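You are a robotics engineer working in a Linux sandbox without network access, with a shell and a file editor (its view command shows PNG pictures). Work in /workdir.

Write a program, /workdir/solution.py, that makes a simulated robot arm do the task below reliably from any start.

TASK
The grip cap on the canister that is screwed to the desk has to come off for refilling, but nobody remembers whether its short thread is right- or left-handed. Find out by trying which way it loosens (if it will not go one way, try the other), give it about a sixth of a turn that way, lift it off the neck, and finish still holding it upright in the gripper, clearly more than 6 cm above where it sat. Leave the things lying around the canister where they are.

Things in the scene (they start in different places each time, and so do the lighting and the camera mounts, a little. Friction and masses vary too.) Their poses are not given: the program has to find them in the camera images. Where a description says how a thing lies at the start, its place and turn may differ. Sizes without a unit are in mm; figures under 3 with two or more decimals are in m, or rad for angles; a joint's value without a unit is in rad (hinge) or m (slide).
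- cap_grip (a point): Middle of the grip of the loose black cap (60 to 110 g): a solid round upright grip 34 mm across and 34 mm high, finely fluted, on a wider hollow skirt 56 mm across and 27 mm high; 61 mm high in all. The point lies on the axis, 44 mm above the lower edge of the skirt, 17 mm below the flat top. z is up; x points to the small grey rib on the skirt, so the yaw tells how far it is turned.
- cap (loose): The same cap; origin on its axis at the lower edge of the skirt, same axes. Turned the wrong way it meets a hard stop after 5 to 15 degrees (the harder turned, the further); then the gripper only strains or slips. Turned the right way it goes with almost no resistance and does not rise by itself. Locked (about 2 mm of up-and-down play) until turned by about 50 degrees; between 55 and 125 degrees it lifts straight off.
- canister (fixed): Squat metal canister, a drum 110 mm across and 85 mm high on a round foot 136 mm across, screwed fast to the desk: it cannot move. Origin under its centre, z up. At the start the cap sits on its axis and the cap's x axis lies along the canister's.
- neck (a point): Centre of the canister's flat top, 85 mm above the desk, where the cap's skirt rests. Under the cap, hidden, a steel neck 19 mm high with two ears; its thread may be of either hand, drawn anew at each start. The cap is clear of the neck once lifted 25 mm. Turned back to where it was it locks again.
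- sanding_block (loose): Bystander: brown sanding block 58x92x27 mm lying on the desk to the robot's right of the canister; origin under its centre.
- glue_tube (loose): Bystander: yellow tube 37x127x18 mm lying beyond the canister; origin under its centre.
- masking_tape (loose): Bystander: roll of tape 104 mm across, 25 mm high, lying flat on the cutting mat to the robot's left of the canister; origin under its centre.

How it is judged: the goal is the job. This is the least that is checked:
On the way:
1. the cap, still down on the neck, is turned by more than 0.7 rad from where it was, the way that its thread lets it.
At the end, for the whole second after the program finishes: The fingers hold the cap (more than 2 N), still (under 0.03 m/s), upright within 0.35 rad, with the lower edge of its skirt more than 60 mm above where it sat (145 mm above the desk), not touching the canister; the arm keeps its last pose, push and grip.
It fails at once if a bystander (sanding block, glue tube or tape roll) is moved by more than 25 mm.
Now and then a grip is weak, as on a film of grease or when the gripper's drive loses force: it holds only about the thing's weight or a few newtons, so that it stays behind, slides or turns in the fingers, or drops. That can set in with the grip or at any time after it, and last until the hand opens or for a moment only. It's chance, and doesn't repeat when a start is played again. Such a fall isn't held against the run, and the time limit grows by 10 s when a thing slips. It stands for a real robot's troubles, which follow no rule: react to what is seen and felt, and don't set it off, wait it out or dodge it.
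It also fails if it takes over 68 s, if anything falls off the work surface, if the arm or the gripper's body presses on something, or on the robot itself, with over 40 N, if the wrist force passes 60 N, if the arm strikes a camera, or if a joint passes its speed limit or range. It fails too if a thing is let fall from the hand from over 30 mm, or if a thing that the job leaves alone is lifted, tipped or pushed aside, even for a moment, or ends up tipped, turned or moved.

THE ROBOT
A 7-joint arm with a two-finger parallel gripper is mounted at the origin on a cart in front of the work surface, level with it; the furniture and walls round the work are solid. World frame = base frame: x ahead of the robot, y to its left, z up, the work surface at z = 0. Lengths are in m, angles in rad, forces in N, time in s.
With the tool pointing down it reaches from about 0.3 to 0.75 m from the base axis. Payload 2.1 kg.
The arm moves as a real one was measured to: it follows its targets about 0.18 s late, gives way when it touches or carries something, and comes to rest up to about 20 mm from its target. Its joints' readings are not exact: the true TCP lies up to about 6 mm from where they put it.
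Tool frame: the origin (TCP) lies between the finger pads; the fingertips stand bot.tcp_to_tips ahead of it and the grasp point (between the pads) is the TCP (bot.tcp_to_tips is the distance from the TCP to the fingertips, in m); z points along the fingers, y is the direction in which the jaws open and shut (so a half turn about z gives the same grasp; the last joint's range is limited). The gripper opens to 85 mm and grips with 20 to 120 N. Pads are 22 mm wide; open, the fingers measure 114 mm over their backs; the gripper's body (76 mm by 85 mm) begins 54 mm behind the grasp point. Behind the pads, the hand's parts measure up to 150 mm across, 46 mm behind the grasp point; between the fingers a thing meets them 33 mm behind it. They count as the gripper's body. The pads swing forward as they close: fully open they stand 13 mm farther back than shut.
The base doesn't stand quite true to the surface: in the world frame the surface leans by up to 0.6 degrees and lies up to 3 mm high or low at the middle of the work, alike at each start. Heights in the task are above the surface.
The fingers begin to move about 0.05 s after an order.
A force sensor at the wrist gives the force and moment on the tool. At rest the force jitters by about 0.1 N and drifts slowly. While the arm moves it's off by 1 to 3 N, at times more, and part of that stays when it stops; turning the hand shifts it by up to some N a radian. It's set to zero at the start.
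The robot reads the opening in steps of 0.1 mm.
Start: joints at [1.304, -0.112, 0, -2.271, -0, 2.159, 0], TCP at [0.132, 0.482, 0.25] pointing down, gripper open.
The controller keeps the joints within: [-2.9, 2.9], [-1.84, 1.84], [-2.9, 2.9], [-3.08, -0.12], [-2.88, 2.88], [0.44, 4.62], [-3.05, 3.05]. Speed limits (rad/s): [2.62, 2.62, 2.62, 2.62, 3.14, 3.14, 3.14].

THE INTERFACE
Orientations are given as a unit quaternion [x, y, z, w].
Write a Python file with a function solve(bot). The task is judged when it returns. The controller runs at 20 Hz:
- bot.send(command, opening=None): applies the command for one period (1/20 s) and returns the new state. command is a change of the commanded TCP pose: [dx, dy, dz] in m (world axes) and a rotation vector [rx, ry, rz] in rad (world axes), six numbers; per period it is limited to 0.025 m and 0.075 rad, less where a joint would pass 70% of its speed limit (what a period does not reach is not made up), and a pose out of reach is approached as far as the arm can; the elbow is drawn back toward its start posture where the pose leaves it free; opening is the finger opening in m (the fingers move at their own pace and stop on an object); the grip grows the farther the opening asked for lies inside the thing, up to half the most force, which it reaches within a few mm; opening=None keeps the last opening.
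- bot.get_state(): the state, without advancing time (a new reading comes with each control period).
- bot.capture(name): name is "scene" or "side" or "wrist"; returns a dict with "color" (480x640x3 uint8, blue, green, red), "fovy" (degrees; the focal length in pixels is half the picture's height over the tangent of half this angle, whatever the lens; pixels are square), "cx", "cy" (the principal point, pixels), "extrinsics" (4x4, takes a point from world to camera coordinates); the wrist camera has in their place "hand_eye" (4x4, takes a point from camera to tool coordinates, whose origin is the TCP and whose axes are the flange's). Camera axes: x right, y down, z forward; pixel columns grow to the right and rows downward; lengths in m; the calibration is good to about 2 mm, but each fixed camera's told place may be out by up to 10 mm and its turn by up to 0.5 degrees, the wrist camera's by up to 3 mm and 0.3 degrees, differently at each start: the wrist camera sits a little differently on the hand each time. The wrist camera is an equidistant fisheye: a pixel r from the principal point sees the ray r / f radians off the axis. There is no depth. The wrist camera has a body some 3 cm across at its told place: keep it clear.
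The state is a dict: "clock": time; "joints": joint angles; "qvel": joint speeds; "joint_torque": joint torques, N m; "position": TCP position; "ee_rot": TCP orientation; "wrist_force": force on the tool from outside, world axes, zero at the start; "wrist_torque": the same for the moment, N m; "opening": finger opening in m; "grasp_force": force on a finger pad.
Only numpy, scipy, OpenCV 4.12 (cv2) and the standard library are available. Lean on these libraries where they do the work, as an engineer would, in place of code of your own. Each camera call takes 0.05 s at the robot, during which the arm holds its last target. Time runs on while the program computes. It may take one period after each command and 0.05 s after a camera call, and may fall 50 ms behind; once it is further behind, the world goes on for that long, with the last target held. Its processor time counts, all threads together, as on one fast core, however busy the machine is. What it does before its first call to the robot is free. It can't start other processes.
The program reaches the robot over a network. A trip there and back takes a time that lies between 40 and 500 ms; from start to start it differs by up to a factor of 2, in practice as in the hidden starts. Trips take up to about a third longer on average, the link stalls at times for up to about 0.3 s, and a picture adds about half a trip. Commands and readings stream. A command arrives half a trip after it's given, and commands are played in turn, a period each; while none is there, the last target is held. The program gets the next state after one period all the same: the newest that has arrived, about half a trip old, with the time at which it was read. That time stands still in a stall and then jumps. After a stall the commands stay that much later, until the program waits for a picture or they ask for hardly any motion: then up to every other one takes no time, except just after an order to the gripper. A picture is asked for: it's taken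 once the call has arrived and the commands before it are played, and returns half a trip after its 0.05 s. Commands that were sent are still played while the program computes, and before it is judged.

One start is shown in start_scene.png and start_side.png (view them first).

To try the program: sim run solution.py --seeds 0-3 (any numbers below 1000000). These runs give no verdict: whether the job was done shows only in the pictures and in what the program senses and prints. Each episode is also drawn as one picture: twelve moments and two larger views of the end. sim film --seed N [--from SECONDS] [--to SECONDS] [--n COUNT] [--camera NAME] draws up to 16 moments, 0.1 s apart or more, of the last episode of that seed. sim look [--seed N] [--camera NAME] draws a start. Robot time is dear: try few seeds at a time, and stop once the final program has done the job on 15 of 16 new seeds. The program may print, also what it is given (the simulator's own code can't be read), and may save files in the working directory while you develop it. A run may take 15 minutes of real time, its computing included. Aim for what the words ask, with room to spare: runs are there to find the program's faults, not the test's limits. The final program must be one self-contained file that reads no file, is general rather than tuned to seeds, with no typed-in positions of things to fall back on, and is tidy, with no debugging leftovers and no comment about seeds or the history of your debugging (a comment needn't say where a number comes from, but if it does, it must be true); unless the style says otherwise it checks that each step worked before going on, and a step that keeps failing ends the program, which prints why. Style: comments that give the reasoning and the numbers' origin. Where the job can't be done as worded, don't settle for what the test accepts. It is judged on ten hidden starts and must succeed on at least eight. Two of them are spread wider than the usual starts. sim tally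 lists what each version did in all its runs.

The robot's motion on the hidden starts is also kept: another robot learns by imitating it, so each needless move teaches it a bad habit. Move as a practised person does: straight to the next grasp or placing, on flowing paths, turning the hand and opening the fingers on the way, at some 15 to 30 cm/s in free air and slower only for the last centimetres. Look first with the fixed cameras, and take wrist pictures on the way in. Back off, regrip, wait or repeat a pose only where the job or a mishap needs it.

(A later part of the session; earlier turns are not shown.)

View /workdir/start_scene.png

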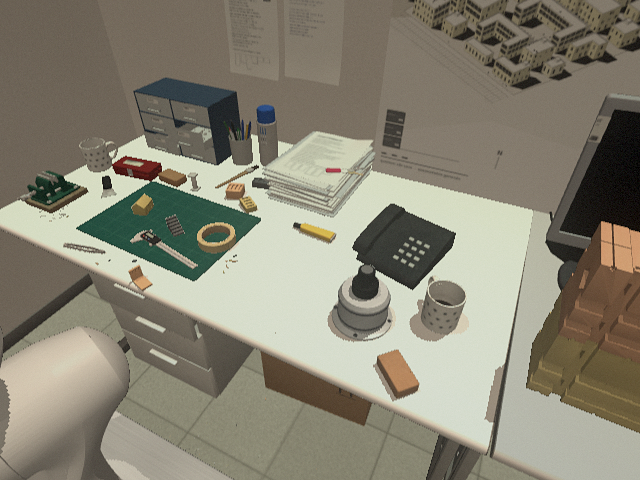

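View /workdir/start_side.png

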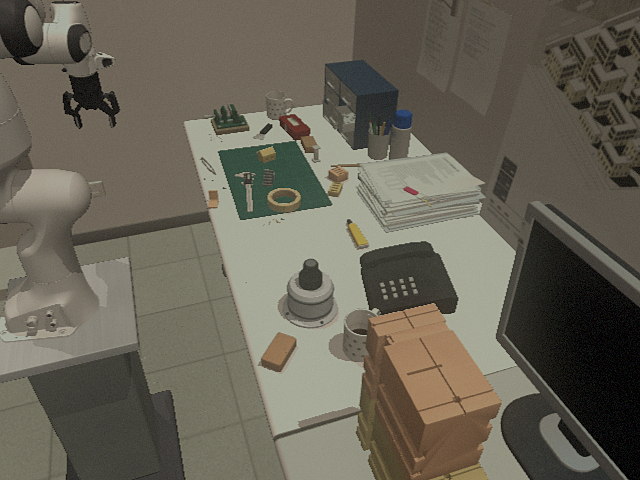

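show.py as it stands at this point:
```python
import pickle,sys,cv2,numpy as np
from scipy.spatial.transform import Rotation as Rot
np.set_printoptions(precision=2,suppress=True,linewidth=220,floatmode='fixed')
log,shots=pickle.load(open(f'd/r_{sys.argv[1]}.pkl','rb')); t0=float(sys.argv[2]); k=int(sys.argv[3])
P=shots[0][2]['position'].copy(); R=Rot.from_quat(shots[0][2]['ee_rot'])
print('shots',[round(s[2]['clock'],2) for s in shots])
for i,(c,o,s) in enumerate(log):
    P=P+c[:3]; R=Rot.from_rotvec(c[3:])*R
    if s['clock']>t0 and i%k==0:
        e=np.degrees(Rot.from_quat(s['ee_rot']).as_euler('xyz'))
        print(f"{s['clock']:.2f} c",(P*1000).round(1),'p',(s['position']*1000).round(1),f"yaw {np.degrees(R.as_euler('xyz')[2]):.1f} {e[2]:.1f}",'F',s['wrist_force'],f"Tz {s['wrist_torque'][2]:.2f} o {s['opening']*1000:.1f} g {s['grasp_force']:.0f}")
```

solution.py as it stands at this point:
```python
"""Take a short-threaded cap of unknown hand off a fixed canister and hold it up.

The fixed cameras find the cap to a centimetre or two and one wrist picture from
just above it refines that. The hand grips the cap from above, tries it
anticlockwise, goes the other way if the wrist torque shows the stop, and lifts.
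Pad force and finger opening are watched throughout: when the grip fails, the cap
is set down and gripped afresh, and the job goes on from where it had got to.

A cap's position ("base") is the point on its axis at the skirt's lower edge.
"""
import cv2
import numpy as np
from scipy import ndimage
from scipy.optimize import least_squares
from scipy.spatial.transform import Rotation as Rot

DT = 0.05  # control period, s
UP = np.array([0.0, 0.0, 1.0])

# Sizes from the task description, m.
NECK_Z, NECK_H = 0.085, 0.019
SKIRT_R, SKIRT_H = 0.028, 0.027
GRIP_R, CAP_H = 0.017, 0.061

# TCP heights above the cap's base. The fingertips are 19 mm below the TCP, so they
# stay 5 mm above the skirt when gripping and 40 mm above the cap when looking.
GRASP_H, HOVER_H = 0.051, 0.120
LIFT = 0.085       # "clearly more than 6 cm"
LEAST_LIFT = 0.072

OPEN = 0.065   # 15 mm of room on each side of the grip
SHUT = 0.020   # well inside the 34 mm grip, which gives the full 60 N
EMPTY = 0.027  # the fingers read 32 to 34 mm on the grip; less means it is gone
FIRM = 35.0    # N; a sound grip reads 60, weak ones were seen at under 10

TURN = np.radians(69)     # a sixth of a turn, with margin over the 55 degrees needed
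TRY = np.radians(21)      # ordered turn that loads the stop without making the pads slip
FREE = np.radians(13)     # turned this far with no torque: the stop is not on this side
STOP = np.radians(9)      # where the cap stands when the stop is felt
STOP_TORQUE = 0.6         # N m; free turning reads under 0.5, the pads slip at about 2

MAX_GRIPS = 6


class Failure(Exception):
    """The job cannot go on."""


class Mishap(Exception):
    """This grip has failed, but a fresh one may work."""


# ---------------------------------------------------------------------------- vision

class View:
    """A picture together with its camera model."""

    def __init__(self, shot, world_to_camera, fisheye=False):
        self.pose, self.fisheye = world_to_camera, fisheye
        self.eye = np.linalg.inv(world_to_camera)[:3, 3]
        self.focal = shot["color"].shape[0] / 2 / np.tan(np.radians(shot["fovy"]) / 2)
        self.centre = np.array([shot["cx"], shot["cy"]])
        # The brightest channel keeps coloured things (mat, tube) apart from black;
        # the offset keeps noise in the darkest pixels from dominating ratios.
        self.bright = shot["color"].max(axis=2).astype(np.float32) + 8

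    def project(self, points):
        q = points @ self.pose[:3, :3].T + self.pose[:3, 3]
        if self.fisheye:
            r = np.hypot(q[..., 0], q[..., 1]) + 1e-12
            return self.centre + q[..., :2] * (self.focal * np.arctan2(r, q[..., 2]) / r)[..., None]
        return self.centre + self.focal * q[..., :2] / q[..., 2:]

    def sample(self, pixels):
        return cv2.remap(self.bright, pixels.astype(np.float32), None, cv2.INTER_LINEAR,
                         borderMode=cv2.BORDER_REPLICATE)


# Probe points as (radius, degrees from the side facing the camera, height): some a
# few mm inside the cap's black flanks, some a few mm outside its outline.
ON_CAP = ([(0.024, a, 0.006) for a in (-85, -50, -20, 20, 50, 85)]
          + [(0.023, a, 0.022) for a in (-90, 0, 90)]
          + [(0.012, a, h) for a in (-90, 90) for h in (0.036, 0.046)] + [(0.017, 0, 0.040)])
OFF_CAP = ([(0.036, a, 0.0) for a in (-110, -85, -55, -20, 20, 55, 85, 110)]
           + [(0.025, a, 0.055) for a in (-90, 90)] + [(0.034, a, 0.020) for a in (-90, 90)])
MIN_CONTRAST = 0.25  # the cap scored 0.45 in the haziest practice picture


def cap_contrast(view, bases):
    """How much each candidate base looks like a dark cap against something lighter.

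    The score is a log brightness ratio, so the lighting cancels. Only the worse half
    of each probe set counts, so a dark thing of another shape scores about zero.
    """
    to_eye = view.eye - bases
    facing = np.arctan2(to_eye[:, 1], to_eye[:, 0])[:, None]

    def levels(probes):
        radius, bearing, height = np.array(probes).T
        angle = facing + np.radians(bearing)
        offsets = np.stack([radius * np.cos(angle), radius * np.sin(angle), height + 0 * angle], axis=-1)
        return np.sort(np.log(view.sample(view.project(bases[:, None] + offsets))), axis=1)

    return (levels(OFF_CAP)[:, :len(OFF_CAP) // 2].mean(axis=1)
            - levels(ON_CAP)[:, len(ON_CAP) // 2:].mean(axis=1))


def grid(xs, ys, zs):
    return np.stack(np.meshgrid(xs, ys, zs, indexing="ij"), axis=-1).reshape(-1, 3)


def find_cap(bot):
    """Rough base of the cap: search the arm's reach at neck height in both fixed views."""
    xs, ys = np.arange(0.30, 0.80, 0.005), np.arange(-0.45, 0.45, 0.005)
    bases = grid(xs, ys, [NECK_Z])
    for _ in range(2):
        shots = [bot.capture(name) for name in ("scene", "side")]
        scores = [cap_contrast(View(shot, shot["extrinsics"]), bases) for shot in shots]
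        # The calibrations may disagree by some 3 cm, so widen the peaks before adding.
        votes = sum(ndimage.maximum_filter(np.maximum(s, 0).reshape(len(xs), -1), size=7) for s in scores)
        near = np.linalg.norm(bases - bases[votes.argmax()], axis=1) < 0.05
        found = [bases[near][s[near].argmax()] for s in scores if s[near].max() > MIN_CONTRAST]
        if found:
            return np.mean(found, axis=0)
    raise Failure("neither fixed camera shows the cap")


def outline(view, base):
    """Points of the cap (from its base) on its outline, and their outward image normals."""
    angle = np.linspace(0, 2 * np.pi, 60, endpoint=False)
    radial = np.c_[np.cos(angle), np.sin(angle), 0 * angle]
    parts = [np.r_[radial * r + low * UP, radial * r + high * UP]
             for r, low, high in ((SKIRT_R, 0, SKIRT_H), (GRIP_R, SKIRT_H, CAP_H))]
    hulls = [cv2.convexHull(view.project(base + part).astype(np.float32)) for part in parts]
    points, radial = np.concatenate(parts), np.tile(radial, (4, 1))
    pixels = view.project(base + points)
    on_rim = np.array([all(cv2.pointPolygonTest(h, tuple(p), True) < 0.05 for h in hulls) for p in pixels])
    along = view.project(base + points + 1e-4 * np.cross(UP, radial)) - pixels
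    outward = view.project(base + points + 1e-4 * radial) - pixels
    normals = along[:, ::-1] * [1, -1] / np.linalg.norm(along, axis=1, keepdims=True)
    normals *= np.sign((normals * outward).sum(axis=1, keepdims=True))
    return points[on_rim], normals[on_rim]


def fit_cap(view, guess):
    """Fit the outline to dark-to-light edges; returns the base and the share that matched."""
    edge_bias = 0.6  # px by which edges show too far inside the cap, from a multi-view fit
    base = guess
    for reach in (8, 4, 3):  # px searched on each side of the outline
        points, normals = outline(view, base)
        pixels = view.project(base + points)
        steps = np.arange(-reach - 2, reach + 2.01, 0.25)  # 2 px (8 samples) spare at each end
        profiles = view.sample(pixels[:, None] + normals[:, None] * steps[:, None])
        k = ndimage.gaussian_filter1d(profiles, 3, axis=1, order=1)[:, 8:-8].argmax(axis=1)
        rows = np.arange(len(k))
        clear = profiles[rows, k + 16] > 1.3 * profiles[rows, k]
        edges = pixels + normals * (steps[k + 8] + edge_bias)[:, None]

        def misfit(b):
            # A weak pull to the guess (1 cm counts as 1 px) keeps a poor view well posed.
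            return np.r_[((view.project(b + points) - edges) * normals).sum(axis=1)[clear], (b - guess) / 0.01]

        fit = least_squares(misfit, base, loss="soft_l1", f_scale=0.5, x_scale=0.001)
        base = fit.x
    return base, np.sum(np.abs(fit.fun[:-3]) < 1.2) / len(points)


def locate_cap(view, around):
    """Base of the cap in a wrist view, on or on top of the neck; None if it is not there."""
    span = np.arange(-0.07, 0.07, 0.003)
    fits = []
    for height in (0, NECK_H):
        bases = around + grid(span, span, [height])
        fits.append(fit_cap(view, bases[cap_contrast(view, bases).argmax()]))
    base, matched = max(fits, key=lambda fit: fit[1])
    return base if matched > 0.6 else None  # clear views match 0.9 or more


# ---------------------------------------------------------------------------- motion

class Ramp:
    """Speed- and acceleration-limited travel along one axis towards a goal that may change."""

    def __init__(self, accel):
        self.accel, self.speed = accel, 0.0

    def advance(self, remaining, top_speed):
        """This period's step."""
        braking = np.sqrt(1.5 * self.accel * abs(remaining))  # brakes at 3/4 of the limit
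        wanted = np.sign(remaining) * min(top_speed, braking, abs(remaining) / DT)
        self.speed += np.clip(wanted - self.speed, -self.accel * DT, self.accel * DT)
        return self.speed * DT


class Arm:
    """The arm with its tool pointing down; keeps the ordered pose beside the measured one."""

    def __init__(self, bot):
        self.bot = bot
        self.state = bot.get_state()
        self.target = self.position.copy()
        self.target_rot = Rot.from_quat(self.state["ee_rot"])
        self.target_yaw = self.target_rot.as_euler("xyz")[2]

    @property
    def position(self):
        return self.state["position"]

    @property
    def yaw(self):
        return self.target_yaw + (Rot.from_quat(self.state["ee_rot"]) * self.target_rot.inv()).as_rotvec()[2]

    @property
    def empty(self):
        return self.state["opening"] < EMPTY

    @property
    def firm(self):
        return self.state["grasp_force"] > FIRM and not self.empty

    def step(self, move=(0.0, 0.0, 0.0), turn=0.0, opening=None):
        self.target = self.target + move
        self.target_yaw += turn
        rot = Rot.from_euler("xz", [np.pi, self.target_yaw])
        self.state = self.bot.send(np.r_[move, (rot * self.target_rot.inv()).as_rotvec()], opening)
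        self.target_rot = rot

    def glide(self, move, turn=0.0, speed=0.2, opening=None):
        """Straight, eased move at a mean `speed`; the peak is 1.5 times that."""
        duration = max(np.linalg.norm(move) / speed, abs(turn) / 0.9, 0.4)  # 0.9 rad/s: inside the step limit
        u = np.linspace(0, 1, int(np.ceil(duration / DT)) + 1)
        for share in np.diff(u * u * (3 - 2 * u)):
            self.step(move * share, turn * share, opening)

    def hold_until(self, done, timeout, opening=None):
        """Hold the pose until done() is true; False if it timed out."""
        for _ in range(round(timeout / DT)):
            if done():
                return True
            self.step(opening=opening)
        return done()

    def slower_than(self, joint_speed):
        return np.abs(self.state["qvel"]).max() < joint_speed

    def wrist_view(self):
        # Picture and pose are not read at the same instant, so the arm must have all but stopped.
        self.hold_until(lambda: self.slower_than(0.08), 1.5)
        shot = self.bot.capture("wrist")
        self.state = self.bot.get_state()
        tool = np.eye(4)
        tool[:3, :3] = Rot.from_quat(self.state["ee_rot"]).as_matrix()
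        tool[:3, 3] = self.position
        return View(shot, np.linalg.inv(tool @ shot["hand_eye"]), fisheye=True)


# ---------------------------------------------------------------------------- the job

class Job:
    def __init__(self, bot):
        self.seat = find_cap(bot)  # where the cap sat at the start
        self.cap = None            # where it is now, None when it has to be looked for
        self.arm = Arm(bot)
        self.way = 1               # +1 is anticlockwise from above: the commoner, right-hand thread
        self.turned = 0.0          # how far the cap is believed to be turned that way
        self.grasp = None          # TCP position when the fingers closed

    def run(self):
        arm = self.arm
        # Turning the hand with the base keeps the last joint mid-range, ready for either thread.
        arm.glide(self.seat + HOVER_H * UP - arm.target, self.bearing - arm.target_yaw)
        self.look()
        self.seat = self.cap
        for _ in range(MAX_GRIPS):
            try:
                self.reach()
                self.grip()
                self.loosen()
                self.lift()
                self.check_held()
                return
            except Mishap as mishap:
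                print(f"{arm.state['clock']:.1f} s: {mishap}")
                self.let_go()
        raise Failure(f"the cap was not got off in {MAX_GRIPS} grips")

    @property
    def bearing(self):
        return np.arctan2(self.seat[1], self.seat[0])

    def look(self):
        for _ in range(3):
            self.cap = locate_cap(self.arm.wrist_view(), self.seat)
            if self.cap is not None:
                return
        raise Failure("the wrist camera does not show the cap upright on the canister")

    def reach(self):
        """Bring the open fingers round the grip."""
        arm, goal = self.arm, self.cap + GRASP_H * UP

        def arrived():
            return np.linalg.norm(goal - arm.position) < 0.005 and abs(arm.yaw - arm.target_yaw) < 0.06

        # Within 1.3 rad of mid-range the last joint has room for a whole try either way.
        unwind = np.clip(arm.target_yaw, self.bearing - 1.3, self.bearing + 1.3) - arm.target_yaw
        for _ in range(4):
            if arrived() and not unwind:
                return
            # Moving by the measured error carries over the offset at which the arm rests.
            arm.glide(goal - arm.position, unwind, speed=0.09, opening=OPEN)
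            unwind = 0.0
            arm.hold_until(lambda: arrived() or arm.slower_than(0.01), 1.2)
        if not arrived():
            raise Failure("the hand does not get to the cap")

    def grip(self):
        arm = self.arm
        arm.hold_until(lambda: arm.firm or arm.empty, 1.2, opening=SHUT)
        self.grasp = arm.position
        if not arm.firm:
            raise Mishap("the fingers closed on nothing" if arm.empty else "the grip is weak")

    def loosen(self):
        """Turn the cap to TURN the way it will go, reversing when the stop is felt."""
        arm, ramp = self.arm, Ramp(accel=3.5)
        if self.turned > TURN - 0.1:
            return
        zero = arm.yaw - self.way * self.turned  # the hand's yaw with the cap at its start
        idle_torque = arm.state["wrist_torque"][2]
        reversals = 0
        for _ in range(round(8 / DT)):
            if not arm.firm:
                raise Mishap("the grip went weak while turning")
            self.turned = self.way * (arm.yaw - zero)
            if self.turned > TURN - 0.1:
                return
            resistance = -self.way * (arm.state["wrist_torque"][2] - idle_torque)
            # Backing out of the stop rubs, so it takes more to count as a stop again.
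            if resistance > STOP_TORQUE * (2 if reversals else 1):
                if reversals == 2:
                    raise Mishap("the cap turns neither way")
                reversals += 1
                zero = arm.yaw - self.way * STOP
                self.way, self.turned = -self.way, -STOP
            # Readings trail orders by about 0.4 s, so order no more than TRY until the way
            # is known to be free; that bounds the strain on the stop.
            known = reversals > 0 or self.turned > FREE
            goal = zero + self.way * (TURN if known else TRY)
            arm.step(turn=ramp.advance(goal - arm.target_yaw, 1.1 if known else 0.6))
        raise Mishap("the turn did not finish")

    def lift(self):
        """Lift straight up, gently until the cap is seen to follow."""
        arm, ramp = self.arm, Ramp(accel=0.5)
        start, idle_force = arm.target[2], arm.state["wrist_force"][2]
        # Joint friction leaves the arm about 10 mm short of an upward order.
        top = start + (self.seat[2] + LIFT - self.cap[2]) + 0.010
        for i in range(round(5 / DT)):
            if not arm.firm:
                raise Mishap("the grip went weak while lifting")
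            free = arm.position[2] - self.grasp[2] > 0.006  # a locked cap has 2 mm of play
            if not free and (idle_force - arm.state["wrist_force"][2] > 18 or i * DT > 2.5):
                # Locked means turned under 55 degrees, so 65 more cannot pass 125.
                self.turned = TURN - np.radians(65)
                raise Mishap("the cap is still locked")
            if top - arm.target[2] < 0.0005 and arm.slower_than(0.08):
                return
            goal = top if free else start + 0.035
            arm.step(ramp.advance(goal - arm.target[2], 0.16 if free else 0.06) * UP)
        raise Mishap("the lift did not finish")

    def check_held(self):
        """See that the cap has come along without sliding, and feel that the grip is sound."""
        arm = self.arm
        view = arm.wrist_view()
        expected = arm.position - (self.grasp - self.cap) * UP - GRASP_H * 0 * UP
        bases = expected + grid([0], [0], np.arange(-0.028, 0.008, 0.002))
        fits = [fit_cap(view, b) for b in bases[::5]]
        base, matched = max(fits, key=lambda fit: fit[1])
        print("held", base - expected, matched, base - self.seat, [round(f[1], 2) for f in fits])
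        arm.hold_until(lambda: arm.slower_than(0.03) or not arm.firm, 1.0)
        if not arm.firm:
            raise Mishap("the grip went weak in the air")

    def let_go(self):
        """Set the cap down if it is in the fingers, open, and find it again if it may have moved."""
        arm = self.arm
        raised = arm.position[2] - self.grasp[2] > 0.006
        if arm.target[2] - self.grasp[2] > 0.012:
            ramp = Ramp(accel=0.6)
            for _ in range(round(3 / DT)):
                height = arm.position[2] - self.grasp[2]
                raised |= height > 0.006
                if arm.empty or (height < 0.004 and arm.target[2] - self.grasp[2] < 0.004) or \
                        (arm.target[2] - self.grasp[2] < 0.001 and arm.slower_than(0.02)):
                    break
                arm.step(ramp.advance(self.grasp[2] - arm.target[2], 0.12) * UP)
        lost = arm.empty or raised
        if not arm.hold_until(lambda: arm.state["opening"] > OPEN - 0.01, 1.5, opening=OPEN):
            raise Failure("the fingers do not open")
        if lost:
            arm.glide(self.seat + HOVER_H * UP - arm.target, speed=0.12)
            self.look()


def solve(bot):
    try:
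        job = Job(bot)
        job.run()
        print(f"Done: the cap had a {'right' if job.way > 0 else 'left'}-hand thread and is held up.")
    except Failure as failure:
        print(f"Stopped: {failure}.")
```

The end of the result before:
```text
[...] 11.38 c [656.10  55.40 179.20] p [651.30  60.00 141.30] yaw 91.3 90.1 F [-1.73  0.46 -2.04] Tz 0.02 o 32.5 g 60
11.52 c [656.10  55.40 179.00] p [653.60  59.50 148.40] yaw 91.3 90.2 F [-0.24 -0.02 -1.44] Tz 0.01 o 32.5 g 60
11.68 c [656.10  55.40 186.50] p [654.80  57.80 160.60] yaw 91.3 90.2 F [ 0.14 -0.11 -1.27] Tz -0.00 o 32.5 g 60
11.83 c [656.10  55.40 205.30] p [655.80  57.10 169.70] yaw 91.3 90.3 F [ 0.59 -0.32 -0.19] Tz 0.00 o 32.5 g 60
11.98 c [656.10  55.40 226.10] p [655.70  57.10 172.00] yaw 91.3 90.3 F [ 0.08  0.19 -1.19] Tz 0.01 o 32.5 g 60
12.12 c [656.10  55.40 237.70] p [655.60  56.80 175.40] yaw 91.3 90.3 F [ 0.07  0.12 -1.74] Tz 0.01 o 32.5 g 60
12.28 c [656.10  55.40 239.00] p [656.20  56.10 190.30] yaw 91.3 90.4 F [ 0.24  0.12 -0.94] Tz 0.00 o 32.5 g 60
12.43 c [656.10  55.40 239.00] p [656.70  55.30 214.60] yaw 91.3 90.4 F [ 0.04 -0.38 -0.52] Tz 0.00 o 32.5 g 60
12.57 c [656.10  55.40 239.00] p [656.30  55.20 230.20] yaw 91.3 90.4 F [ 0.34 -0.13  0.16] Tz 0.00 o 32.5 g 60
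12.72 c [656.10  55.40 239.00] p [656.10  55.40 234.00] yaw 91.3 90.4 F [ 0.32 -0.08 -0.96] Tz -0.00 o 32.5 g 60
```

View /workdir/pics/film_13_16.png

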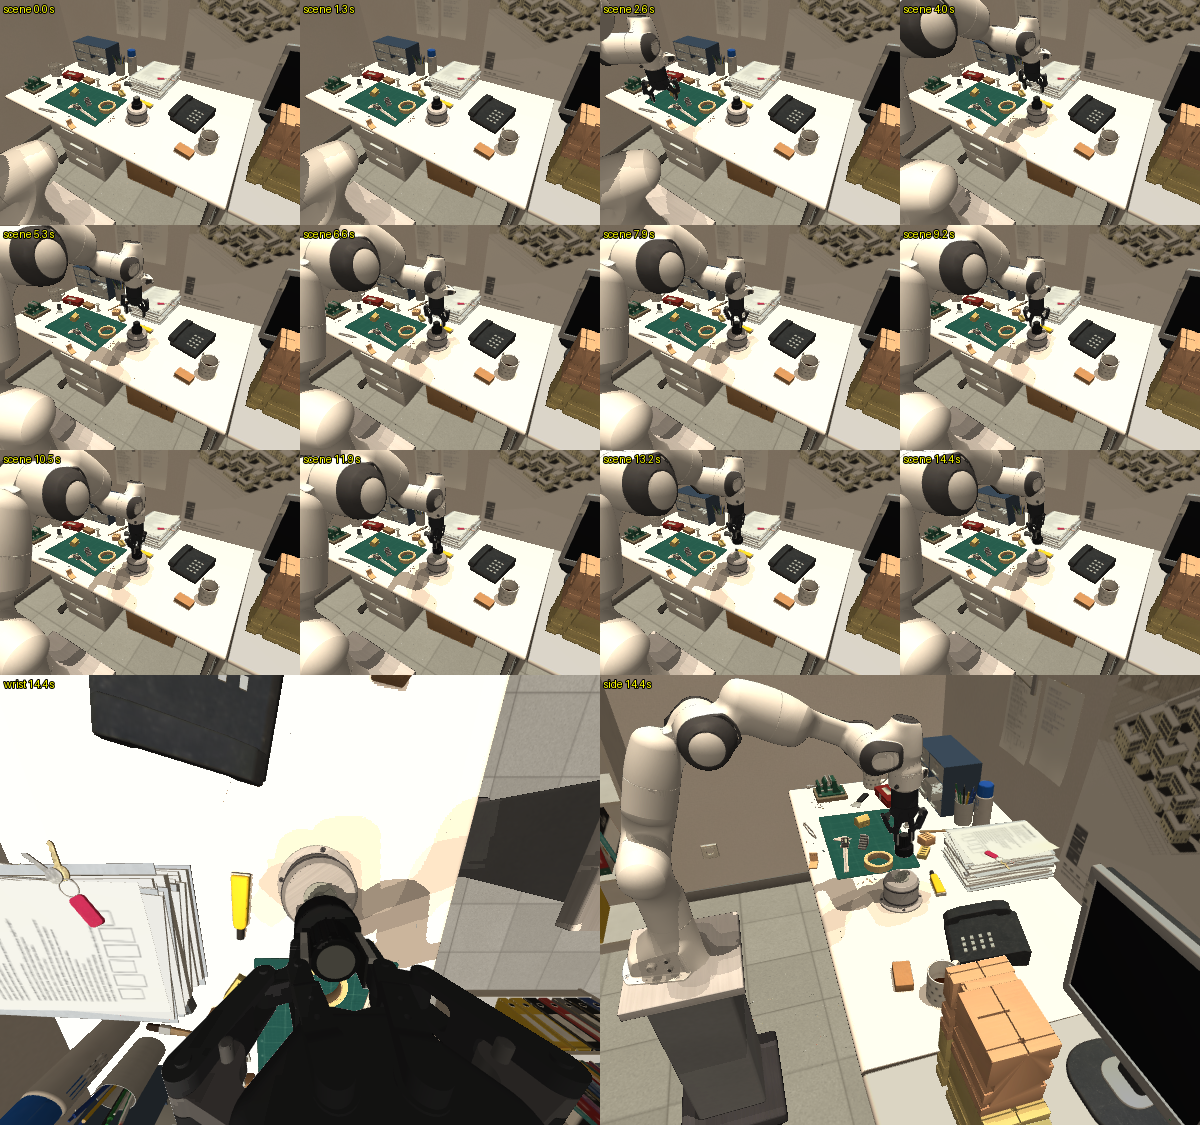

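```bash
cd /workdir; python3 - <<'E'
s=open('solution.py').read()
def rep(a,b):
    global s
    assert s.count(a)==1,a
    s=s.replace(a,b)
def between(a,b,new):
    global s
    i=s.index(a); j=s.index(b,i); s=s[:i]+new+s[j:]
rep('''LIFT = 0.085       # "clearly more than 6 cm"
LEAST_LIFT = 0.072
''','''LIFT, LEAST_LIFT = 0.090, 0.075  # aimed at and accepted as "clearly more than 6 cm"
RISEN = 0.005                    # more than the 2 mm of play that a locked cap has
''')
rep('''        self.state = bot.get_state()
        self.target = self''','''        self.state = bot.get_state()
        self.speed = 0.0  # of the TCP, measured
        self.target = self''')
rep('''        self.state = self.bot.send(np.r_[move, (rot * self.target_rot.inv()).as_rotvec()], opening)
        self.target_rot = rot
''','''        self.update(self.bot.send(np.r_[move, (rot * self.target_rot.inv()).as_rotvec()], opening))
        self.target_rot = rot

    def update(self, state):
        elapsed = state["clock"] - self.state["clock"]
        if elapsed > 0:  # the same reading repeats while the link stalls
            self.speed = np.linalg.norm(state["position"] - self.position) / elapsed
        self.state = state
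''')
between('    def slower_than','    def wrist_view','')
rep("self.hold_until(lambda: self.slower_than(0.08), 1.5)","self.hold_until(lambda: self.speed < 0.06, 1.5)")
rep("        self.state = self.bot.get_state()\n        tool","        self.update(self.bot.get_state())\n        tool")
rep("arrived() or arm.slower_than(0.01), 1.2)","arrived() or arm.speed < 0.002, 1.2)")
rep('''        self.grasp = None          # TCP position when the fingers closed
''','''        self.grasp = None          # TCP position while gripping the seated cap
        self.unloaded = None       # state just before gripping: the force sensor's zero
''')
rep('''        arm = self.arm
        arm.hold_until(lambda: arm.firm or arm.empty''','''        arm = self.arm
        self.unloaded = arm.state
        arm.hold_until(lambda: arm.firm or arm.empty''')
rep('''        idle_torque = arm.state["wrist_torque"][2]
''','')
rep('- idle_torque)','- self.unloaded["wrist_torque"][2])')
between('    def lift(self)','def solve','''    @property
    def rise(self):
        return self.arm.position[2] - self.grasp[2]

    def lift(self):
        """Lift straight up, gently until the cap is seen to follow."""
        arm, ramp = self.arm, Ramp(accel=0.4)
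        self.grasp = arm.position
        # Joint friction leaves the arm about 5 mm short of an upward order.
        top = self.grasp[2] + (self.seat[2] + LIFT - self.cap[2]) + 0.005
        for i in range(round(5 / DT)):
            if not arm.firm:
                raise Mishap("the grip went weak while lifting")
            free = self.rise > RISEN
            pull = self.unloaded["wrist_force"][2] - arm.state["wrist_force"][2]
            if not free and (pull > LOCK_PULL or i * DT > 2.5):
                # Locked means turned under 55 degrees, so 65 more cannot pass 125.
                self.turned = TURN - np.radians(65)
                raise Mishap("the cap is still locked")
            if top - arm.target[2] < 0.001 and arm.speed < 0.06:
                return
            # The arm is soft, so limiting the order limits the pull on a locked cap.
            goal = top if free else self.grasp[2] + 0.055
            up = ramp.advance(goal - arm.target[2], 0.15 if free else 0.065)
            # Ease the order over the neck: that takes off the side load, and a cap
            # that slips out drops straight back.
            arm.step(np.r_[0.15 * (self.grasp - arm.target)[:2], up])
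        raise Mishap("the lift did not finish")

    def check_held(self):
        """See that the cap has come along without sliding, and feel that the grip is sound."""
        arm = self.arm
        view = arm.wrist_view()
        expected = np.r_[arm.position[:2], self.cap[2] + self.rise]
        base, matched = max((fit_cap(view, expected - slide * UP) for slide in (0, 0.01, 0.02)),
                            key=lambda fit: fit[1])
        print("held", base - expected, matched, base - self.seat, arm.position - self.grasp)
        if not arm.firm:
            raise Mishap("the grip went weak in the air")
        # The fingers hide part of the outline: about 0.6 of it matches on a held cap.
        if matched > 0.4 and expected[2] - base[2] > 0.007:
            raise Mishap("the cap has slid in the fingers")
        if expected[2] - self.seat[2] < LEAST_LIFT:
            raise Mishap("the cap did not come high enough")

    def set_down(self):
        """Lower the hand to where it gripped, unless the cap drops out on the way."""
        arm, ramp = self.arm, Ramp(accel=0.8)
        for _ in range(round(3 / DT)):
            remaining = self.grasp[2] - arm.target[2]
            if arm.empty or (remaining > -0.001 and (self.rise < RISEN or arm.speed < 0.005)):
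                return
            down = ramp.advance(remaining, 0.15)
            arm.step(np.r_[0.05 * (self.grasp - arm.position)[:2], down])

    def let_go(self):
        """Release the cap without dropping it, and find it again if it may have moved."""
        arm = self.arm
        moved = self.rise > RISEN
        if arm.target[2] - self.grasp[2] > 0.015:
            self.set_down()
        moved = moved or arm.empty
        if not arm.hold_until(lambda: arm.state["opening"] > OPEN - 0.01, 1.5, opening=OPEN):
            raise Failure("the fingers do not open")
        if moved:
            arm.glide(self.seat + HOVER_H * UP - arm.target, speed=0.12)
            self.look()


''')
rep("MAX_GRIPS = 6","LOCK_PULL = 10.0\n\nMAX_GRIPS = 6")
open('solution.py','w').write(s)
E
cat > fault_lock.py <<'E'
_lo=Job.loosen; _n=[0]
def _skip(self):
    _n[0]+=1
    if _n[0]==1: self.turned=TURN; return
    _lo(self)
Job.loosen=_skip
E
cat > fault_drop.py <<'E'
_st=Arm.step; _f=[0]
def _step(self,move=(0.,0.,0.),turn=0.,opening=None):
    if _f[0]==0 and self.firm and self.target[2]>DROP_AT: _f[0]=1
    if 1<=_f[0]<=6:
        _f[0]+=1; opening=0.0345 if _f[0]<7 else SHUT
    _st(self,move,turn,opening)
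Arm.step=_step
E
cat solution.py fault_lock.py tail.py > dev.py; sim run dev.py --seeds 18
(cat solution.py; echo DROP_AT=0.225; cat fault_drop.py tail.py) > dev.py; sim run dev.py --seeds 19-21
```

```text
seed 18: ran (13.87 s, 0.11 s of it while the program computed)
  peaks (forces smoothed over 0.04 s; joint_speed as a share of its limit): {'wrist_N': 24.34, 'joint_speed': 0.35}
  printed:
    6.5 s: the cap is still locked
    held [-0.0019  0.0044  0.0012] 0.725 [0.0002 0.0016 0.0893] [-0.0001  0.0032  0.0881]
    Done: the cap had a left-hand thread and is held up.
    LOG 134784245
seed 18 drawn, picture: /workdir/pics/film_14_18.png
1 run
seed 19: ran (16.74 s, 0.23 s of it while the program computed)
  peaks (forces smoothed over 0.04 s; joint_speed as a share of its limit): {'wrist_N': 12.08, 'joint_speed': 0.34}
  printed:
    9.4 s: the grip went weak while lifting
    held [ 0.0011  0.001  -0.0017] 0.691358024691358 [-0.0003  0.0031  0.0862] [-0.0002  0.0005  0.0852]
    Done: the cap had a right-hand thread and is held up.
    LOG 196033510
seed 20: ran (12.83 s, 0.17 s of it while the program computed)
  peaks (forces smoothed over 0.04 s; joint_speed as a share of its limit): {'wrist_N': 7.57, 'joint_speed': 0.35}
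  printed:
    9.7 s: the grip went weak while lifting
    Stopped: the wrist camera does not show the cap upright on the canister.
    LOG 196469559
seed 21: ran (16.77 s, 0.21 s of it while the program computed)
  peaks (forces smoothed over 0.04 s; joint_speed as a share of its limit): {'wrist_N': 9.19, 'joint_speed': 0.33}
  printed:
    9.6 s: the grip went weak while lifting
    held [ 0.0003  0.002  -0.0015] 0.575 [-0.0008 -0.0007  0.0867] [-0.0002  0.0004  0.0852]
    Done: the cap had a right-hand thread and is held up.
    LOG 196131651
seed 19 drawn, picture: /workdir/pics/film_17_19.png
seed 20 drawn, picture: /workdir/pics/film_17_20.png
seed 21 drawn, picture: /workdir/pics/film_17_21.png
3 run
```

```bash
cd /workdir; python3 show.py 134784245 5 2 | head -40; python3 show.py 196469559 7.5 2;python3 show.py 196033510 8.5 3; sim film --seed 20 --from 9.2 --to 11 --n 12 --camera wrist
```

View /workdir/pics/film_17_20.png

```text
shots [0.22, 0.51, 4.24, 12.5]
5.04 c [522.50 109.30 140.30] p [515.70 113.40 168.50] yaw 13.4 12.8 F [ 0.18  0.12 -0.53] Tz -0.02 o 65.0 g 0
5.14 c [522.50 109.30 140.30] p [517.90 110.70 155.00] yaw 13.4 12.8 F [ 0.60  0.28 -0.29] Tz -0.02 o 65.0 g 0
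5.24 c [522.50 109.30 140.30] p [519.30 108.60 144.40] yaw 13.4 12.8 F [ 1.58  0.50 -0.90] Tz -0.03 o 65.0 g 0
5.35 c [522.50 109.30 140.30] p [519.80 107.50 138.20] yaw 13.4 12.7 F [ 1.21  0.09 -0.59] Tz -0.03 o 65.0 g 0
5.44 c [522.50 109.30 140.30] p [519.70 107.60 137.10] yaw 13.4 12.7 F [0.70 0.24 0.14] Tz -0.02 o 65.0 g 0
5.53 c [522.50 109.30 140.30] p [519.70 108.10 137.10] yaw 13.4 12.8 F [0.99 0.26 0.12] Tz -0.03 o 63.6 g 0
5.64 c [522.50 109.30 140.30] p [519.70 108.40 137.00] yaw 13.4 12.8 F [ 0.82  0.23 -0.19] Tz -0.03 o 48.1 g 0
5.72 c [522.50 109.30 140.30] p [519.70 108.60 136.90] yaw 13.4 12.8 F [ 0.94 -0.01  0.15] Tz -0.03 o 35.5 g 0
5.83 c [522.10 109.10 141.30] p [520.20 108.00 137.50] yaw 13.4 12.7 F [ 0.21  0.39 -1.08] Tz -0.03 o 32.5 g 59
5.94 c [521.60 108.80 146.30] p [520.10 108.40 137.40] yaw 13.4 12.7 F [ 0.18 -0.74 -0.60] Tz -0.00 o 32.5 g 59
6.05 c [521.20 108.60 152.80] p [520.00 108.30 137.30] yaw 13.4 12.7 F [ 0.59  0.02 -0.89] Tz -0.02 o 32.5 g 60
6.14 c [520.90 108.40 159.30] p [520.00 108.30 137.20] yaw 13.4 12.6 F [ 0.45 -0.17 -0.81] Tz -0.01 o 32.5 g 60
6.25 c [520.70 108.30 165.80] p [520.10 108.30 137.40] yaw 13.4 12.6 F [ 0.08 -0.24 -1.62] Tz -0.02 o 32.5 g 60
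6.34 c [520.60 108.20 172.30] p [520.40 108.10 138.80] yaw 13.4 12.6 F [-1.08 -0.63 -1.66] Tz -0.02 o 32.5 g 60
6.44 c [520.50 108.20 178.80] p [520.10 108.00 139.40] yaw 13.4 12.6 F [ 1.70 -0.05 -8.45] Tz -0.01 o 32.5 g 63
6.53 c [520.40 108.10 185.30] p [520.10 108.00 139.40] yaw 13.4 12.5 F [  2.83  -0.22 -11.97] Tz -0.00 o 32.5 g 63
6.65 c [520.40 108.20 179.30] p [520.10 108.00 139.50] yaw 13.4 12.5 F [  4.51  -0.02 -16.81] Tz -0.00 o 32.5 g 62
6.74 c [520.40 108.20 165.80] p [520.00 107.90 139.60] yaw 13.4 12.5 F [  6.32   0.40 -22.22] Tz -0.00 o 32.5 g 62
6.84 c [520.50 108.20 150.80] p [519.90 107.90 139.70] yaw 13.4 12.5 F [  6.51   0.42 -23.25] Tz -0.01 o 32.4 g 62
6.94 c [520.50 108.20 140.00] p [519.90 107.90 139.60] yaw 13.4 12.5 F [  5.27   0.02 -19.83] Tz -0.02 o 32.5 g 62
7.04 c [520.50 108.20 137.40] p [519.70 108.00 139.40] yaw 13.4 12.5 F [  1.96  -0.15 -10.77] Tz -0.03 o 32.5 g 63
7.14 c [520.50 108.20 137.40] p [519.60 107.90 139.10] yaw 13.4 12.5 F [ 2.39 -0.32 -4.33] Tz -0.04 o 32.5 g 63
7.24 c [520.50 108.20 137.40] p [519.50 107.90 138.70] yaw 13.4 12.4 F [ 0.56 -0.00  0.09] Tz -0.03 o 34.9 g 0
7.33 c [520.50 108.20 137.40] p [519.00 108.70 137.90] yaw 13.4 12.5 F [ 0.67  0.14 -0.08] Tz -0.03 o 48.2 g 0
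7.44 c [520.50 108.20 137.40] p [518.90 109.90 137.80] yaw 13.4 12.6 F [0.63 0.59 0.44] Tz -0.02 o 63.8 g 0
7.55 c [520.50 108.20 137.40] p [518.80 110.50 137.80] yaw 13.4 12.7 F [0.82 0.14 0.06] Tz -0.02 o 65.0 g 0
7.64 c [520.50 108.20 137.40] p [518.80 110.50 137.70] yaw 13.4 12.7 F [ 0.79  0.43 -0.13] Tz -0.03 o 65.0 g 0
7.72 c [520.50 108.20 137.40] p [518.90 110.50 137.70] yaw 13.4 12.7 F [ 0.80  0.18 -0.12] Tz -0.03 o 58.0 g 0
7.84 c [520.50 108.20 137.40] p [518.90 110.40 137.70] yaw 13.4 12.7 F [ 0.86  0.30 -0.02] Tz -0.02 o 40.6 g 0
7.94 c [520.50 108.20 137.40] p [519.90 107.50 138.50] yaw 13.4 12.6 F [-0.20  1.52  1.31] Tz -0.06 o 32.5 g 60
8.03 c [520.50 108.20 137.40] p [519.70 108.30 138.50] yaw 14.9 12.7 F [ 0.48 -1.28  2.23] Tz 0.01 o 32.5 g 60
8.13 c [520.50 108.20 137.40] p [519.70 108.20 138.40] yaw 18.2 12.7 F [ 0.04 -0.40  2.12] Tz -0.01 o 32.5 g 60
8.24 c [520.50 108.20 137.40] p [519.70 108.30 138.40] yaw 21.6 12.7 F [ 0.17 -1.05  2.94] Tz -0.01 o 32.5 g 60
8.35 c [520.50 108.20 137.40] p [519.70 108.40 138.40] yaw 25.0 13.5 F [ 0.00 -0.80  3.88] Tz -0.05 o 32.5 g 60
8.44 c [520.50 108.20 137.40] p [519.60 108.60 138.40] yaw 28.2 15.6 F [ 0.31 -0.58  4.51] Tz -0.05 o 32.5 g 60
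8.54 c [520.50 108.20 137.40] p [519.60 108.90 138.40] yaw 29.8 18.5 F [ 0.21 -0.50  4.68] Tz -0.05 o 32.5 g 60
8.62 c [520.50 108.20 137.40] p [519.50 108.70 138.50] yaw 29.6 21.1 F [-4.40 -1.92  6.87] Tz -0.12 o 32.5 g 61
8.72 c [520.50 108.20 137.40] p [519.20 108.60 138.50] yaw 29.1 23.5 F [-4.60 -1.15  6.48] Tz -0.78 o 32.5 g 61
8.83 c [520.50 108.20 137.40] p [519.00 108.60 138.60] yaw 26.6 25.2 F [-3.71 -0.88  6.04] Tz -1.09 o 32.5 g 60
shots [0.16, 0.34, 4.33, 11.03, 11.22, 11.43]
7.57 c [556.40  15.50 139.90] p [554.00  13.50 137.10] yaw -34.6 -14.6 F [ 1.30 -3.59 -1.08] Tz 0.10 o 32.6 g 60
7.67 c [556.40  15.50 139.90] p [553.80  13.10 136.90] yaw -40.9 -21.4 F [ 1.70 -3.61 -0.94] Tz 0.09 o 32.6 g 60
7.78 c [556.40  15.50 139.90] p [553.70  12.80 136.90] yaw -47.2 -27.7 F [ 0.91 -3.49 -0.26] Tz 0.11 o 32.6 g 60
7.86 c [556.40  15.50 139.90] p [553.50  12.60 136.70] yaw -53.5 -33.0 F [ 0.99 -3.44 -0.84] Tz 0.11 o 32.6 g 60
7.96 c [556.40  15.50 139.90] p [553.20  12.40 136.60] yaw -59.4 -39.2 F [ 0.24 -3.72  0.42] Tz 0.12 o 32.6 g 60
8.07 c [556.40  15.50 139.90] p [553.10  11.90 136.60] yaw -63.7 -46.5 F [-2.47 -4.43  4.68] Tz 0.17 o 32.6 g 60
8.17 c [556.40  15.50 139.90] p [552.90  11.80 136.70] yaw -66.3 -52.2 F [-2.34 -4.69  4.65] Tz 0.17 o 32.6 g 60
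8.25 c [556.40  15.50 139.90] p [552.70  11.70 136.70] yaw -66.9 -56.7 F [-2.96 -5.25  4.58] Tz 0.18 o 32.6 g 60
8.36 c [556.40  15.50 139.90] p [552.40  11.60 136.80] yaw -66.7 -61.3 F [-3.16 -5.15  4.76] Tz 0.18 o 32.6 g 60
8.46 c [555.30  14.40 142.90] p [552.30  11.50 136.80] yaw -66.7 -63.9 F [-3.09 -5.88  4.60] Tz 0.19 o 32.6 g 60
8.57 c [554.50  13.60 149.10] p [552.20  11.50 136.90] yaw -66.7 -65.1 F [-3.07 -5.90  4.16] Tz 0.18 o 32.6 g 60
8.68 c [553.90  13.00 155.60] p [552.20  11.50 136.90] yaw -66.7 -65.4 F [-2.02 -5.61  1.90] Tz 0.16 o 32.6 g 60
8.77 c [553.50  12.60 162.10] p [552.20  11.60 137.00] yaw -66.7 -65.6 F [-0.60 -5.08 -1.57] Tz 0.11 o 32.6 g 60
8.87 c [553.20  12.30 168.60] p [552.10  11.60 137.90] yaw -66.7 -65.7 F [-0.10 -4.86 -1.76] Tz 0.10 o 32.6 g 60
8.97 c [553.00  12.10 175.10] p [552.80  12.00 141.70] yaw -66.7 -65.8 F [ 1.70 -3.29 -1.37] Tz 0.08 o 32.6 g 60
9.07 c [552.80  12.00 182.60] p [553.30  13.40 149.10] yaw -66.7 -65.8 F [ 1.64 -3.09 -1.38] Tz 0.08 o 32.6 g 60
9.17 c [552.70  11.80 194.10] p [553.20  13.90 156.50] yaw -66.7 -65.8 F [ 1.77 -3.11 -1.10] Tz 0.07 o 32.6 g 60
9.27 c [552.70  11.80 208.10] p [553.30  14.40 164.80] yaw -66.7 -65.8 F [ 2.20 -2.60 -0.57] Tz 0.07 o 32.6 g 60
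9.37 c [552.60  11.70 219.20] p [553.10  14.60 173.50] yaw -66.7 -65.8 F [ 2.07 -3.06 -0.59] Tz 0.07 o 32.6 g 60
9.47 c [552.60  11.70 227.10] p [553.00  14.60 184.00] yaw -66.7 -65.8 F [ 2.03 -3.11 -0.72] Tz 0.06 o 32.6 g 60
9.57 c [552.50  11.60 231.50] p [553.20  14.70 196.60] yaw -66.7 -65.8 F [ 2.26 -3.33 -0.46] Tz 0.07 o 32.6 g 60
9.67 c [552.50  11.60 232.00] p [553.40  14.70 209.00] yaw -66.7 -65.8 F [ 1.75 -3.10  0.55] Tz 0.08 o 34.3 g 0
9.77 c [552.40  11.30 226.00] p [553.50  14.70 219.10] yaw -66.7 -65.8 F [ 2.18 -3.12  0.86] Tz 0.07 o 34.4 g 0
9.85 c [552.30  11.00 212.50] p [553.50  14.60 224.50] yaw -66.7 -65.8 F [ 1.85 -3.18  0.82] Tz 0.06 o 34.4 g 0
9.97 c [552.20  10.70 197.50] p [553.40  14.50 226.30] yaw -66.7 -65.8 F [ 1.69 -2.97  0.11] Tz 0.07 o 23.6 g 0
10.07 c [552.20  10.70 197.50] p [552.40  14.20 223.80] yaw -66.7 -65.8 F [ 1.97 -3.24  0.95] Tz 0.07 o 20.0 g 0
10.17 c [552.20  10.70 197.50] p [550.70  13.70 215.90] yaw -66.7 -65.9 F [ 1.39 -2.91  0.39] Tz 0.07 o 23.5 g 0
10.25 c [552.20  10.70 197.50] p [549.90  13.20 206.50] yaw -66.7 -65.9 F [ 1.89 -3.30 -0.29] Tz 0.07 o 35.8 g 0
10.36 c [552.20  10.70 197.50] p [549.50  12.90 197.50] yaw -66.7 -65.9 F [ 1.92 -3.62 -0.20] Tz 0.08 o 52.0 g 0
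10.47 c [552.20  10.90 197.90] p [549.60  13.00 194.40] yaw -66.7 -65.9 F [ 2.03 -3.25 -0.29] Tz 0.07 o 64.8 g 0
10.57 c [552.00  12.10 200.20] p [549.70  13.10 194.40] yaw -66.7 -65.9 F [ 1.94 -3.04 -0.03] Tz 0.07 o 65.0 g 0
10.68 c [551.80  13.80 203.40] p [549.80  13.20 194.40] yaw -66.7 -65.9 F [ 1.88 -3.29  0.22] Tz 0.07 o 65.0 g 0
10.77 c [551.70  15.10 205.70] p [549.80  13.50 194.40] yaw -66.7 -65.9 F [ 2.02 -3.17  0.32] Tz 0.07 o 65.0 g 0
shots [0.28, 0.53, 4.35, 10.86, 15.31]
8.51 c [550.30  96.00 170.90] p [549.00  96.20 137.30] yaw 79.0 77.6 F [-1.03 -1.26 -2.27] Tz 0.02 o 32.6 g 60
8.67 c [549.90  96.00 180.70] p [549.70  97.10 144.00] yaw 79.0 77.7 F [ 0.11 -0.78 -1.67] Tz 0.01 o 32.6 g 60
8.81 c [549.60  96.10 196.40] p [550.00  97.80 154.70] yaw 79.0 77.8 F [ 0.05 -0.17 -1.15] Tz -0.01 o 32.6 g 60
8.97 c [549.50  96.10 215.80] p [549.60  98.80 168.00] yaw 79.0 77.9 F [-0.49  0.24 -1.49] Tz -0.00 o 32.6 g 60
9.12 c [549.40  96.10 227.80] p [549.10  98.80 180.20] yaw 79.0 77.9 F [-0.73  0.04 -1.96] Tz -0.00 o 32.6 g 60
9.27 c [549.30  96.10 231.80] p [549.30  99.00 197.90] yaw 79.0 77.9 F [-0.91 -0.19 -1.30] Tz -0.00 o 32.6 g 60
9.41 c [549.30  95.90 229.40] p [549.50  99.10 214.30] yaw 79.0 77.9 F [ 0.50  0.51 -0.06] Tz -0.00 o 34.4 g 0
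9.57 c [549.20  95.50 211.90] p [549.60  99.20 225.10] yaw 79.0 78.0 F [0.10 0.34 0.52] Tz -0.00 o 34.4 g 0
9.71 c [549.20  95.20 196.90] p [549.50  99.10 226.10] yaw 79.0 78.0 F [0.02 0.46 0.24] Tz 0.00 o 20.3 g 0
9.87 c [549.20  95.20 196.90] p [547.50  98.80 220.30] yaw 79.0 78.0 F [-0.19  0.55  1.54] Tz 0.00 o 20.0 g 0
10.02 c [549.20  95.20 196.90] p [546.10  98.50 204.10] yaw 79.0 77.9 F [-0.41  0.55 -1.20] Tz -0.00 o 38.3 g 0
10.17 c [549.20  95.20 196.90] p [545.90  98.40 194.40] yaw 79.0 77.9 F [-0.11 -0.03 -0.83] Tz -0.00 o 60.5 g 0
10.32 c [549.60  94.90 199.60] p [546.00  98.40 193.50] yaw 79.0 77.9 F [-0.29 -0.13 -0.53] Tz -0.00 o 65.0 g 0
10.47 c [550.20  94.50 204.00] p [546.10  98.40 193.60] yaw 79.0 77.9 F [-0.16 -0.02 -0.40] Tz -0.00 o 65.0 g 0
10.90 c [550.50  94.40 204.40] p [547.30  98.70 196.60] yaw 79.0 77.9 F [-0.20  0.36 -0.35] Tz -0.01 o 65.0 g 0
11.06 c [551.20  93.80 192.50] p [547.60  98.70 197.70] yaw 79.0 77.9 F [ 0.02  0.21 -0.28] Tz -0.00 o 65.0 g 0
11.21 c [552.40  92.90 173.60] p [547.60  98.70 197.70] yaw 79.0 77.9 F [ 0.06  0.22 -0.31] Tz -0.01 o 65.0 g 0
11.36 c [553.50  92.10 156.10] p [547.60  98.70 196.10] yaw 79.0 77.9 F [0.16 0.65 0.71] Tz -0.01 o 65.0 g 0
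11.51 c [553.90  91.70 148.40] p [548.60  98.30 183.90] yaw 79.0 77.9 F [-0.45  0.41  0.19] Tz 0.00 o 65.0 g 0
11.66 c [553.90  91.70 148.40] p [549.40  97.40 163.60] yaw 79.0 77.9 F [ 0.37  0.41 -0.27] Tz 0.00 o 65.0 g 0
11.81 c [553.90  91.70 148.40] p [550.00  96.70 148.00] yaw 79.0 77.9 F [ 0.31 -0.02 -1.10] Tz -0.00 o 65.0 g 0
11.92 c [553.90  91.70 148.40] p [550.10  96.60 144.20] yaw 79.0 77.9 F [ 0.17  0.13 -0.54] Tz -0.00 o 65.0 g 0
12.11 c [553.90  91.70 148.40] p [550.30  96.60 144.30] yaw 79.0 77.9 F [0.08 0.30 0.18] Tz -0.00 o 65.0 g 0
12.23 c [554.00  91.50 146.70] p [550.30  96.70 144.30] yaw 79.0 77.9 F [ 0.15  0.14 -0.01] Tz -0.00 o 65.0 g 0
12.41 c [554.20  91.20 143.90] p [550.40  96.70 144.30] yaw 79.0 77.9 F [0.10 0.23 0.04] Tz 0.00 o 65.0 g 0
12.55 c [554.30  91.00 142.90] p [550.50  96.70 144.30] yaw 79.0 77.9 F [ 0.09  0.28 -0.01] Tz 0.01 o 65.0 g 0
12.71 c [554.40  90.70 140.40] p [550.90  96.60 144.40] yaw 79.0 77.9 F [-0.14  0.03  0.13] Tz -0.01 o 65.0 g 0
12.86 c [554.50  90.40 138.00] p [551.10  96.30 144.30] yaw 79.0 77.9 F [0.02 0.18 0.01] Tz -0.00 o 65.0 g 0
12.99 c [554.50  90.30 137.80] p [551.30  96.10 143.10] yaw 79.0 77.9 F [ 0.00  0.43 -0.18] Tz -0.01 o 65.0 g 0
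13.17 c [554.50  90.30 137.80] p [551.40  95.70 140.10] yaw 79.0 77.9 F [ 0.39  0.34 -0.32] Tz -0.00 o 65.0 g 0
13.31 c [554.50  90.30 137.80] p [551.40  95.50 138.50] yaw 79.0 77.9 F [ 0.10  0.37 -0.28] Tz 0.00 o 45.6 g 0
13.46 c [553.70  91.20 138.80] p [549.20  96.10 139.10] yaw 79.0 78.0 F [-0.69  0.26 -0.72] Tz -0.01 o 32.5 g 60
13.61 c [552.00  93.10 147.00] p [549.20  95.90 138.70] yaw 79.0 78.0 F [-2.35  1.12  2.04] Tz -0.00 o 32.5 g 60
13.75 c [550.90  94.20 156.80] p [549.20  95.90 138.70] yaw 79.0 78.0 F [-2.40  1.02  2.12] Tz -0.01 o 32.5 g 60
13.91 c [550.20  94.90 166.50] p [549.30  95.90 139.00] yaw 79.0 78.0 F [-1.83  1.06 -1.85] Tz -0.00 o 32.5 g 60
14.06 c [549.80  95.40 176.30] p [549.80  96.20 141.70] yaw 79.0 78.0 F [ 0.81  0.34 -1.91] Tz 0.00 o 32.5 g 60
14.21 c [549.60  95.60 189.00] p [550.10  96.20 150.30] yaw 79.0 78.0 F [-0.11  0.23 -1.69] Tz 0.00 o 32.5 g 60
14.36 c [549.40  95.80 209.10] p [550.40  96.30 162.20] yaw 79.0 78.0 F [-0.24 -0.03 -1.23] Tz 0.00 o 32.5 g 60
14.51 c [549.30  95.90 223.90] p [549.60  96.20 174.70] yaw 79.0 78.0 F [-0.15 -0.01 -1.15] Tz -0.00 o 32.5 g 60
14.66 c [549.30  96.00 231.20] p [549.40  96.30 191.70] yaw 79.0 78.0 F [ 0.06  0.21 -1.33] Tz 0.00 o 32.5 g 60
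14.79 c [549.30  96.00 231.20] p [549.70  96.40 208.30] yaw 79.0 78.1 F [-0.11  0.16 -0.26] Tz -0.00 o 32.5 g 60
14.96 c [549.20  96.00 231.20] p [549.50  96.50 221.80] yaw 79.0 78.1 F [-0.08  0.66 -0.39] Tz -0.00 o 32.5 g 60
picture: /workdir/pics/part_0_20.png
```

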